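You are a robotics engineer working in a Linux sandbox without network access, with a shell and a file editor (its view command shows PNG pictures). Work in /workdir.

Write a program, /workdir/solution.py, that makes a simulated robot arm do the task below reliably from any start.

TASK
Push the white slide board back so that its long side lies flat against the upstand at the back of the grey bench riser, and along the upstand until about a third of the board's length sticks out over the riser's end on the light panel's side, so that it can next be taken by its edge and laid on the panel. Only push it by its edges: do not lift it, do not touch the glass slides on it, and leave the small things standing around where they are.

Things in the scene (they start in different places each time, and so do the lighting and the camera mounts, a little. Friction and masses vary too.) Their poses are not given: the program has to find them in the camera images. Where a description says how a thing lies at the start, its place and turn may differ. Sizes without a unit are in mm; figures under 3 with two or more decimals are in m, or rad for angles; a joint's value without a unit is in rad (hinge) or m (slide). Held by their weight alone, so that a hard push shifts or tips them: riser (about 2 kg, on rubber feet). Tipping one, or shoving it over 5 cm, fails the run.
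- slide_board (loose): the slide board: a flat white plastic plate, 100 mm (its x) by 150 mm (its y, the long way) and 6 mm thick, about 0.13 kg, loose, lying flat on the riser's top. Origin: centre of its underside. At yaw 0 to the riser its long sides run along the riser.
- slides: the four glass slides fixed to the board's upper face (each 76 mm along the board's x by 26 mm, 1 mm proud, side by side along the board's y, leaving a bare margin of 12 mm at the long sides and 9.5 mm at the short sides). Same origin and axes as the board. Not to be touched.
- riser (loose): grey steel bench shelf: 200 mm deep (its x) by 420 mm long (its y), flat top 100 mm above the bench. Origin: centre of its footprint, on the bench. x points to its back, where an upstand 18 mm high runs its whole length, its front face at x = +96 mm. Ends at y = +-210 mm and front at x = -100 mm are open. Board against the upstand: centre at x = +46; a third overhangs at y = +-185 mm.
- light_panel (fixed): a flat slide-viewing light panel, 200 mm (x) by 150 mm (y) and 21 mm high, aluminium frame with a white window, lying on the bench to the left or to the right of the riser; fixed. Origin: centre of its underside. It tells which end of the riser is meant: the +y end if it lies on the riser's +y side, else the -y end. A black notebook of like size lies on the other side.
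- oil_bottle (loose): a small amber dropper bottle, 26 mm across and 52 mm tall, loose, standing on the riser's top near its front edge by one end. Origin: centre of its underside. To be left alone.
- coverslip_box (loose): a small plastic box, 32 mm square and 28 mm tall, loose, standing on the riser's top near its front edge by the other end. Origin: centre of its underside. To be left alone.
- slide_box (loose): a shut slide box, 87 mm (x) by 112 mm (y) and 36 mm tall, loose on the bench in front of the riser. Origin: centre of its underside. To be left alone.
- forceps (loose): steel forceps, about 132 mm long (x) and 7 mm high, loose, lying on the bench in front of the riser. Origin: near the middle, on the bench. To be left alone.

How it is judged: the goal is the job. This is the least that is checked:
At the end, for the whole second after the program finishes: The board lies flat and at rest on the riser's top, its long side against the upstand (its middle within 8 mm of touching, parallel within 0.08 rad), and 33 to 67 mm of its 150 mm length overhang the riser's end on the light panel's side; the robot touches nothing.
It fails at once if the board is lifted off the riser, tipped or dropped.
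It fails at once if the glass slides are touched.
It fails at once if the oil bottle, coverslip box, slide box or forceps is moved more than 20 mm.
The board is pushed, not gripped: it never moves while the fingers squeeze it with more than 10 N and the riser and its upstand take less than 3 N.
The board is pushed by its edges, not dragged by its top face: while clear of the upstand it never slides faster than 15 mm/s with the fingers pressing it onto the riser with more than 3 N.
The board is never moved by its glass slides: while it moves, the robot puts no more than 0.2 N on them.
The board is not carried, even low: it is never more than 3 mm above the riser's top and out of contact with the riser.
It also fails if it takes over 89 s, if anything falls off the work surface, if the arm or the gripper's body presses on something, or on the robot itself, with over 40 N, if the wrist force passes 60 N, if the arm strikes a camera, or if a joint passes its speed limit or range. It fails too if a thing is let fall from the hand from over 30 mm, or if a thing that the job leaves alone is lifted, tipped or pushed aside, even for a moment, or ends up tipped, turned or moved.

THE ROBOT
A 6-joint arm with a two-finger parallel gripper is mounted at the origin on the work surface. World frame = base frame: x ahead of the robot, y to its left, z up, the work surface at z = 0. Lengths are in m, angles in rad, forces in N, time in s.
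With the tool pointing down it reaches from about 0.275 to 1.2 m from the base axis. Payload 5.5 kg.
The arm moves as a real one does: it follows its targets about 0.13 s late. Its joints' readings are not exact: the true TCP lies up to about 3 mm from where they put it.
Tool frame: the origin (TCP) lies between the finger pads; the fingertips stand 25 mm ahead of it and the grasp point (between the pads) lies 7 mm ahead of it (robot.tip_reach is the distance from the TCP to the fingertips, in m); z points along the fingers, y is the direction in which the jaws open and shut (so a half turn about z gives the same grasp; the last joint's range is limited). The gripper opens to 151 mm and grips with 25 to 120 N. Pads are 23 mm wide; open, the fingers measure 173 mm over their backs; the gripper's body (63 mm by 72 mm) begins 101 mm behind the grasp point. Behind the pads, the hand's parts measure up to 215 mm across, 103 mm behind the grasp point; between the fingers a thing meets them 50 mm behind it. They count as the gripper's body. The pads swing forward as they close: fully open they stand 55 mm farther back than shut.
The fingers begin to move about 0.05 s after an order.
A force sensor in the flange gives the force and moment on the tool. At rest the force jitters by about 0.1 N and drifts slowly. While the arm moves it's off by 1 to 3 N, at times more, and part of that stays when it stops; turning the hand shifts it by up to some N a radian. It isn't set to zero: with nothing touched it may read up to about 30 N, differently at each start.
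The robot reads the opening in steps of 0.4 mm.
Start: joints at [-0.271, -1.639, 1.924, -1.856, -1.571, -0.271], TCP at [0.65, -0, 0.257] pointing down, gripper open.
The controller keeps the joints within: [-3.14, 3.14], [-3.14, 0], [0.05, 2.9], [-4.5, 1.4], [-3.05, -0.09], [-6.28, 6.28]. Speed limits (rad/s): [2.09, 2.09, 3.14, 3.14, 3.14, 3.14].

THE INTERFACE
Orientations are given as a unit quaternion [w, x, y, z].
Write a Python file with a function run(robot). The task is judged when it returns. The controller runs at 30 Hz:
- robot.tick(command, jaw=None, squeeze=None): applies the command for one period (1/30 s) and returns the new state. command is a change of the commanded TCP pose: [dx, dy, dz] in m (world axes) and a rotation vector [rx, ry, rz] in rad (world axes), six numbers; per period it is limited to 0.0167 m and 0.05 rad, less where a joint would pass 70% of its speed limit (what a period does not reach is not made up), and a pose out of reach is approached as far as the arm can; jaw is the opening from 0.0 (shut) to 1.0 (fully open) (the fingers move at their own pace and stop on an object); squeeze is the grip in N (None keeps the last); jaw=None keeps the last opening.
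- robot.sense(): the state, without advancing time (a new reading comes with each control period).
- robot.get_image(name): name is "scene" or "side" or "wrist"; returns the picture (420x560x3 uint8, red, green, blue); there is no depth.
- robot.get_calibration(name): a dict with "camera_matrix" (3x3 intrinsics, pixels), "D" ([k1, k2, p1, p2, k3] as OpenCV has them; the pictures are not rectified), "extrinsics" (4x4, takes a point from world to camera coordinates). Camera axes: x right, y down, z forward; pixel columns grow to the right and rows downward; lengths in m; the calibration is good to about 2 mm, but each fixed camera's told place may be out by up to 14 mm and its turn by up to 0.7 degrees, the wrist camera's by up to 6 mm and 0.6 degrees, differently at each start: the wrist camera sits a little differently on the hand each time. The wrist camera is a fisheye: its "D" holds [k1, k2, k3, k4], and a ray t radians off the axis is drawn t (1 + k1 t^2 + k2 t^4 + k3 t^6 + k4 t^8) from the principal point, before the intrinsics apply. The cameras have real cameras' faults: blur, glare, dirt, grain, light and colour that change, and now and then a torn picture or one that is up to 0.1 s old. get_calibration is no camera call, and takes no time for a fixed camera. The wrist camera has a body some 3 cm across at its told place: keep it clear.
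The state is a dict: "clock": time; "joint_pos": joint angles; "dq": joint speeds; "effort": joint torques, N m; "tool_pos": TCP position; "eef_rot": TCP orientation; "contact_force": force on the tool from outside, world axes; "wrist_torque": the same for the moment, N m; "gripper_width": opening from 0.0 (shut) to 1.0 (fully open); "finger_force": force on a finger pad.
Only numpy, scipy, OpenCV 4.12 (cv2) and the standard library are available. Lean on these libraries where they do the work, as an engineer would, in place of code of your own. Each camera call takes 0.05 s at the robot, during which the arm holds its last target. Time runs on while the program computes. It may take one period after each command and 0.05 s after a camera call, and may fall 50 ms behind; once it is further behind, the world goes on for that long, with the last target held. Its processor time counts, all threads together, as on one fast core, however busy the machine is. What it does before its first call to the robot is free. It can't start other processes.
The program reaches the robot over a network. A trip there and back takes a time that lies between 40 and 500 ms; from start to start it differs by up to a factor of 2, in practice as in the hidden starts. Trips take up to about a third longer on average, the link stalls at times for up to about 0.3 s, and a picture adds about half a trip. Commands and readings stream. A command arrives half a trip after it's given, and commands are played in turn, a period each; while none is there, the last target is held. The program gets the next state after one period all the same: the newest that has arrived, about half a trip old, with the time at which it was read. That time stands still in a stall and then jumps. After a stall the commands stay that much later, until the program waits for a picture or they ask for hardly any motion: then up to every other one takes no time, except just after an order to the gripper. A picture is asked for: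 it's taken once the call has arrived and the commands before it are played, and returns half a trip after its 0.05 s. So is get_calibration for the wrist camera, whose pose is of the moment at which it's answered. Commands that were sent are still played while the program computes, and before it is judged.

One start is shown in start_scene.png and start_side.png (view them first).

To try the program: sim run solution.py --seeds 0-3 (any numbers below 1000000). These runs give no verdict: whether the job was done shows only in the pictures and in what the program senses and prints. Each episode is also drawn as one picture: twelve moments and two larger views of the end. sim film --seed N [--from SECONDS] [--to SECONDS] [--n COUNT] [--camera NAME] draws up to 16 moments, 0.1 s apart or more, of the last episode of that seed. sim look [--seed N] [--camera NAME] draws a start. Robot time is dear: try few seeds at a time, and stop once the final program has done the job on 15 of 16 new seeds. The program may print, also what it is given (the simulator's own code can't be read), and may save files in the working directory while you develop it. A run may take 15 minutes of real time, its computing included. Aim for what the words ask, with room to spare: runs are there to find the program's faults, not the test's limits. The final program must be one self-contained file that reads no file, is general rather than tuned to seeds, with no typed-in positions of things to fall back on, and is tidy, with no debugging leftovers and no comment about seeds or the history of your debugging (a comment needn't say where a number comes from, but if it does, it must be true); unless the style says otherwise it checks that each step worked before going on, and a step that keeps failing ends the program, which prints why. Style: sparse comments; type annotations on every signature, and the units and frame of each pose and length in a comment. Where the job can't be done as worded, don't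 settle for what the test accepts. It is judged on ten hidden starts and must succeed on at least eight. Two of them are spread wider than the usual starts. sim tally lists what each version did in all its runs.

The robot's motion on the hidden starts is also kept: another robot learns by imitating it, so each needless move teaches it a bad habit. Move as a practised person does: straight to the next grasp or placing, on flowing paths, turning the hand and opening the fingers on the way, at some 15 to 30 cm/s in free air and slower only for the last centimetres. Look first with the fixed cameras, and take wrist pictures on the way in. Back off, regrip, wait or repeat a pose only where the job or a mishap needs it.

View /workdir/start_scene.png

View /workdir/start_side.png

```bash
cd /workdir; ls -la; sim --help; sim run --help; sim look --help; sim film --help; nproc; python3 -V
```

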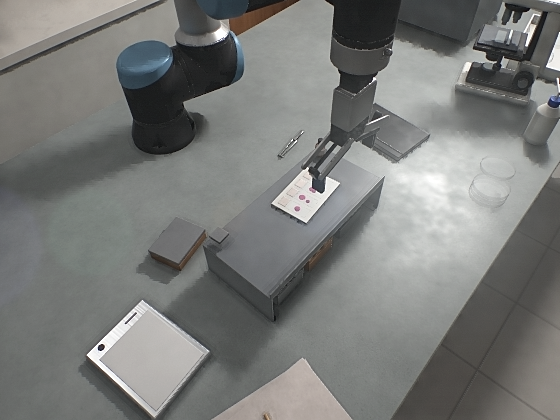

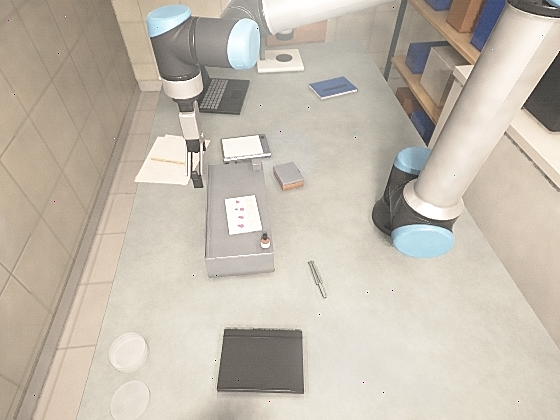

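```text
total 644
drwxr-xr-x  3 agent agent   4096 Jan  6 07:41 .
drwxr-xr-x 23 root  root    4096 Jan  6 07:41 ..
drwxr-xr-x  2 agent agent   4096 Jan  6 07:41 pics
-rw-r--r--  1 agent agent 313196 Jan  1  1970 start_scene.png
-rw-r--r--  1 agent agent 331635 Jan  1  1970 start_side.png
usage: sim [-h] {run,look,film,tally} ...

positional arguments:
  {run,look,film,tally}

options:
  -h, --help            show this help message and exit
usage: sim run [-h] [--seeds SEEDS] [--film] program

positional arguments:
  program

options:
  -h, --help     show this help message and exit
  --seeds SEEDS
  --film
usage: sim look [-h] [--seed SEED] [--camera CAMERA]

options:
  -h, --help       show this help message and exit
  --seed SEED
  --camera CAMERA
usage: sim film [-h] [--seed SEED] [--from START] [--to STOP] [--n N]
                [--camera CAMERA]

options:
  -h, --help       show this help message and exit
  --seed SEED
  --from START
  --to STOP
  --n N
  --camera CAMERA
4
Python 3.13.15
```

```bash
cd /workdir; sim look --seed 1; sim look --seed 2 --camera wrist; sim look --seed 2 --camera side; ls -la pics; sim tally
```

```text
picture: /workdir/pics/look_1.png
picture: /workdir/pics/look_2.png
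picture: /workdir/pics/look_3.png
total 840
drwxr-xr-x 2 agent agent   4096 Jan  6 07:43 .
drwxr-xr-x 3 agent agent   4096 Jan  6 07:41 ..
-rw-r--r-- 1 agent agent 311349 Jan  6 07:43 look_1.png
-rw-r--r-- 1 agent agent 251145 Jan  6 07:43 look_2.png
-rw-r--r-- 1 agent agent 278772 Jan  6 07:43 look_3.png
no runs yet
```

View /workdir/pics/look_1.png

View /workdir/pics/look_2.png

View /workdir/pics/look_3.png

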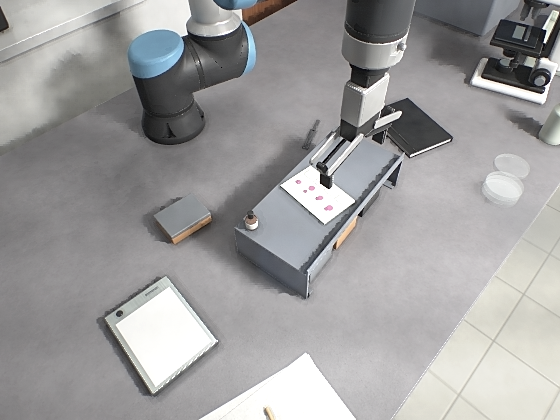

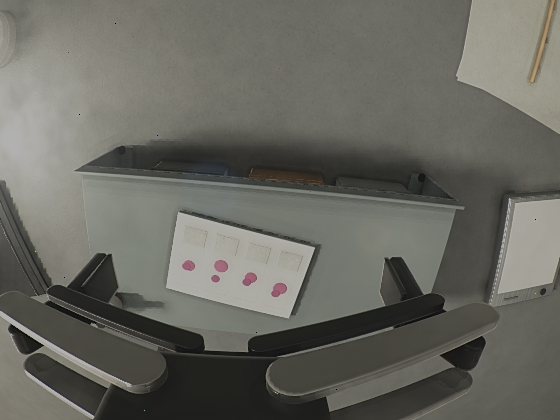

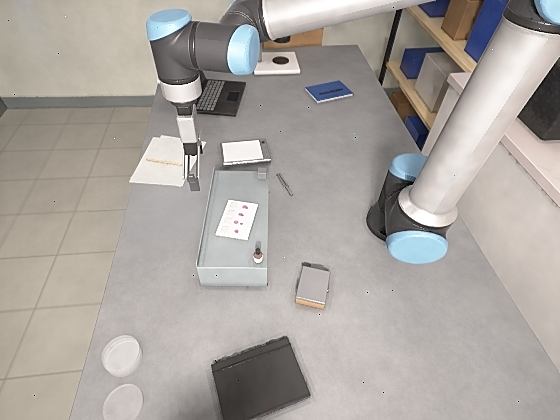

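```bash
cd /workdir; mkdir -p data; cat > cap.py <<'E'
import numpy as np, pickle, os, time
def run(robot):
    d={}
    d['s0']=robot.sense()
    for n in ('scene','side','wrist'):
        d[n]=robot.get_image(n); d[n+'_cal']=robot.get_calibration(n)
        print(n, robot.sense()['clock'])
    print(d['s0'], robot.tip_reach, [a for a in dir(robot) if not a.startswith('_')])
    for n in ('scene','side','wrist'): print(d[n+'_cal'])
    for i in range(50):
        s=robot.tick([0]*6,jaw=0.0)
        if i%5==0: print(round(s['clock'],3), s['gripper_width'], s['tool_pos'], robot.tip_reach, s['finger_force'])
    d['wrist2']=robot.get_image('wrist'); d['wrist2_cal']=robot.get_calibration('wrist'); d['s1']=robot.sense()
    k=len(os.listdir('data'))
    pickle.dump(d,open('data/c%d_%d.pkl'%(k,os.getpid()),'wb'))
E
sim run cap.py --seeds 0-1; ls data
```

```text
seed 0: ran (5.56 s)
  peaks (forces smoothed over 0.04 s; joint_speed as a share of its limit): {'wrist_N': 0.25, 'joint_speed': 0.0}
  printed:
    scene 0.35
    side 0.85
    wrist 1.625
    {'clock': 0.0, 'joint_pos': array([-0.27100353, -1.63870169,  1.92420666, -1.85629865, -1.57079986,
           -0.27100913]), 'dq': array([ 0.00096021, -0.00053201, -0.00204408, -0.00074487, -0.00163283,
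           -0.00010376]), 'effort': array([ 6.18897418e-03, -4.06743419e+01, -4.71428399e+01, -4.52116813e+00,
           -1.50459533e-03,  3.25157015e-03]), 'tool_pos': array([ 6.50011954e-01, -8.85452485e-06,  2.57007319e-01]), 'eef_rot': array([ 1.34500373e-06,  1.00000000e+00,  2.80065392e-06, -1.74899562e-06]), 'contact_force': array([ 3.05932812,  5.32171964, -8.87826514]), 'wrist_torque': array([ 0.09893647, -0.0826619 , -0.01402405]), 'finger_force': 0.0, 'gripper_width': 0.9989721485411142} 0.025 ['Unreachable', 'get_calibration', 'get_image', 'sense', 'tick', 'tip_reach']
    {'camera_matrix': array([[430.5   ,   0.    , 279.5875],
           [  0.    , 430.5   , 182.8125],
           [  0.    ,   0.    ,   1.    ]]), 'D': array([ 0.16, -0.22,  0.  ,  0.  ,  0.  ]), 'extrinsics': array([[ 0.70166452,  0.71248614,  0.00551446, -0.30433367],
           [ 0.51685733, -0.50364927, -0.69223978, -0.15951743],
           [-0.49043389,  0.48857028, -0.72164651,  1.37923952],
           [ 0.        ,  0.        ,  0.        ,  1.        ]])}
    {'camera_matrix': array([[353.85 ,   0.   , 271.45 ],
           [  0.   , 353.85 , 213.175],
           [  0.   ,   0.   ,   1.   ]]), 'D': array([0.0579, 0.    , 0.    , 0.    , 0.    ]), 'extrinsics': array([[-0.99521644,  0.09761883,  0.00384705,  0.43821092],
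           [ 0.06974061,  0.7374737 , -0.67176542,  0.01809098],
           [-0.06841405, -0.6682837 , -0.74075395,  1.25033087],
           [ 0.        ,  0.        ,  0.        ,  1.        ]])}
    {'camera_matrix': array([[366.8875,   0.    , 279.5   ],
           [  0.    , 366.625 , 209.5   ],
           [  0.    ,   0.    ,   1.    ]]), 'D': array([-0.012,  0.   ,  0.   ,  0.   ]), 'extrinsics': array([[-1.66707209e-04, -9.99999858e-01,  5.05513164e-04,
            -2.01611504e-02],
           [-9.31932273e-01,  3.38675235e-04,  3.62632215e-01,
             5.33696426e-01],
           [-3.62632335e-01, -4.10650627e-04, -9.31932198e-01,
             6.96055689e-01],
           [ 0.00000000e+00,  0.00000000e+00,  0.00000000e+00,
             1.00000000e+00]])}
    1.658 0.9989721485411142 [ 6.50013757e-01 -5.07173586e-06  2.57009658e-01] 0.025 0.0
    1.825 0.9989721485411142 [ 6.50017992e-01 -8.78976843e-06  2.57017150e-01] 0.025 0.0
    1.983 0.9917506631299735 [ 6.50020747e-01 -8.33619412e-06  2.57019739e-01] 0.025 0.0
    2.158 0.8497281167108754 [ 6.50017960e-01 -9.70178308e-06  2.57007066e-01] 0.025 0.0
    2.317 0.6619694960212202 [ 6.50017740e-01 -1.05287461e-05  2.57011328e-01] 0.025 0.0
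    2.483 0.4621750663129973 [ 6.50014565e-01 -5.51335154e-06  2.57008139e-01] 0.025 0.0
    2.65 0.2864522546419098 [ 6.50021480e-01 -4.02705467e-06  2.57016527e-01] 0.025 0.0
    2.817 0.10832228116710875 [ 6.50011894e-01 -4.39863989e-06  2.57005114e-01] 0.025 0.0
    2.983 0.0 [ 6.50017248e-01 -6.85702237e-06  2.57007292e-01] 0.025 0.0
    3.158 0.0 [ 6.50014194e-01 -7.88092402e-06  2.57008220e-01] 0.025 0.0
seed 1: ran (5.23 s)
  peaks (forces smoothed over 0.04 s; joint_speed as a share of its limit): {'wrist_N': 0.26, 'joint_speed': 0.0}
  printed:
    scene 0.3083
    side 0.725
    wrist 1.425
    {'clock': 0.0, 'joint_pos': array([-0.27099924, -1.63869776,  1.92420068, -1.85630292, -1.57079864,
           -0.27099779]), 'dq': array([-3.54121157e-04,  3.94494753e-04, -1.76376082e-03, -3.29525758e-05,
            2.02452996e-03,  1.55461592e-03]), 'effort': array([ 7.90776905e-03, -4.06847354e+01, -4.71389170e+01, -4.51999104e+00,
            7.25400080e-03,  7.46214750e-03]), 'tool_pos': array([ 6.50016991e-01, -6.99536857e-06,  2.57009364e-01]), 'eef_rot': array([ 1.60718243e-06,  1.00000000e+00, -7.26418045e-07,  1.45715253e-06]), 'contact_force': array([ 0.63824537, -5.47141732, -2.30012097]), 'wrist_torque': array([-0.00367791,  0.04232366, -0.07893503]), 'finger_force': 0.0, 'gripper_width': 0.9989721485411142} 0.025 ['Unreachable', 'get_calibration', 'get_image', 'sense', 'tick', 'tip_reach']
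    {'camera_matrix': array([[430.5   ,   0.    , 279.5875],
           [  0.    , 430.5   , 182.8125],
           [  0.    ,   0.    ,   1.    ]]), 'D': array([ 0.16, -0.22,  0.  ,  0.  ,  0.  ]), 'extrinsics': array([[ 0.7226132 ,  0.69119233, -0.00912828, -0.33023514],
           [ 0.51394826, -0.546049  , -0.66157968, -0.19246184],
           [-0.46226329,  0.47337474, -0.74981931,  1.34658707],
           [ 0.        ,  0.        ,  0.        ,  1.        ]])}
    {'camera_matrix': array([[353.85 ,   0.   , 271.45 ],
           [  0.   , 353.85 , 213.175],
           [  0.   ,   0.   ,   1.   ]]), 'D': array([0.0579, 0.    , 0.    , 0.    , 0.    ]), 'extrinsics': array([[-0.98973166,  0.14293182,  0.00131832,  0.41942534],
           [ 0.10378684,  0.72495266, -0.6809346 ,  0.01726069],
           [-0.09828294, -0.67380571, -0.73234304,  1.2592979 ],
           [ 0.        ,  0.        ,  0.        ,  1.        ]])}
    {'camera_matrix': array([[366.8875,   0.    , 279.5   ],
           [  0.    , 366.625 , 209.5   ],
           [  0.    ,   0.    ,   1.    ]]), 'D': array([-0.012,  0.   ,  0.   ,  0.   ]), 'extrinsics': array([[-1.66663893e-04, -9.99999858e-01,  5.05442481e-04,
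            -2.01609434e-02],
           [-9.31932271e-01,  3.38609237e-04,  3.62632221e-01,
             5.33695417e-01],
           [-3.62632341e-01, -4.10600461e-04, -9.31932195e-01,
             6.96059759e-01],
           [ 0.00000000e+00,  0.00000000e+00,  0.00000000e+00,
             1.00000000e+00]])}
    1.458 0.9989721485411142 [ 6.50016581e-01 -1.32637055e-05  2.57009888e-01] 0.025 0.0
    1.625 0.9989721485411142 [ 6.50017349e-01 -6.24820960e-06  2.57011466e-01] 0.025 0.0
    1.792 0.9580503978779841 [ 6.50028226e-01 -9.24618776e-06  2.57027131e-01] 0.025 0.0
    1.958 0.8063992042440318 [ 6.50016037e-01 -1.13370148e-05  2.57010834e-01] 0.025 0.0
    2.125 0.5945689655172414 [ 6.50015639e-01 -7.56029511e-06  2.57006366e-01] 0.025 0.0
    2.292 0.40921750663129974 [ 6.50015253e-01 -5.46648666e-06  2.57009655e-01] 0.025 0.0
    2.458 0.23349469496021222 [ 6.50013329e-01 -8.22889830e-06  2.57005633e-01] 0.025 0.0
    2.608 0.07462201591511937 [ 6.50017131e-01 -8.05612881e-06  2.57006737e-01] 0.025 0.0
    2.792 0.0 [ 6.50017555e-01 -5.81988024e-06  2.57012014e-01] 0.025 0.0
    2.958 -0.0 [ 6.50016874e-01 -6.20650649e-06  2.57008908e-01] 0.025 0.0
seed 0 drawn, picture: /workdir/pics/film_2_0.png
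seed 1 drawn, picture: /workdir/pics/film_2_1.png
2 run
c0_1049.pkl
c1_1048.pkl
```

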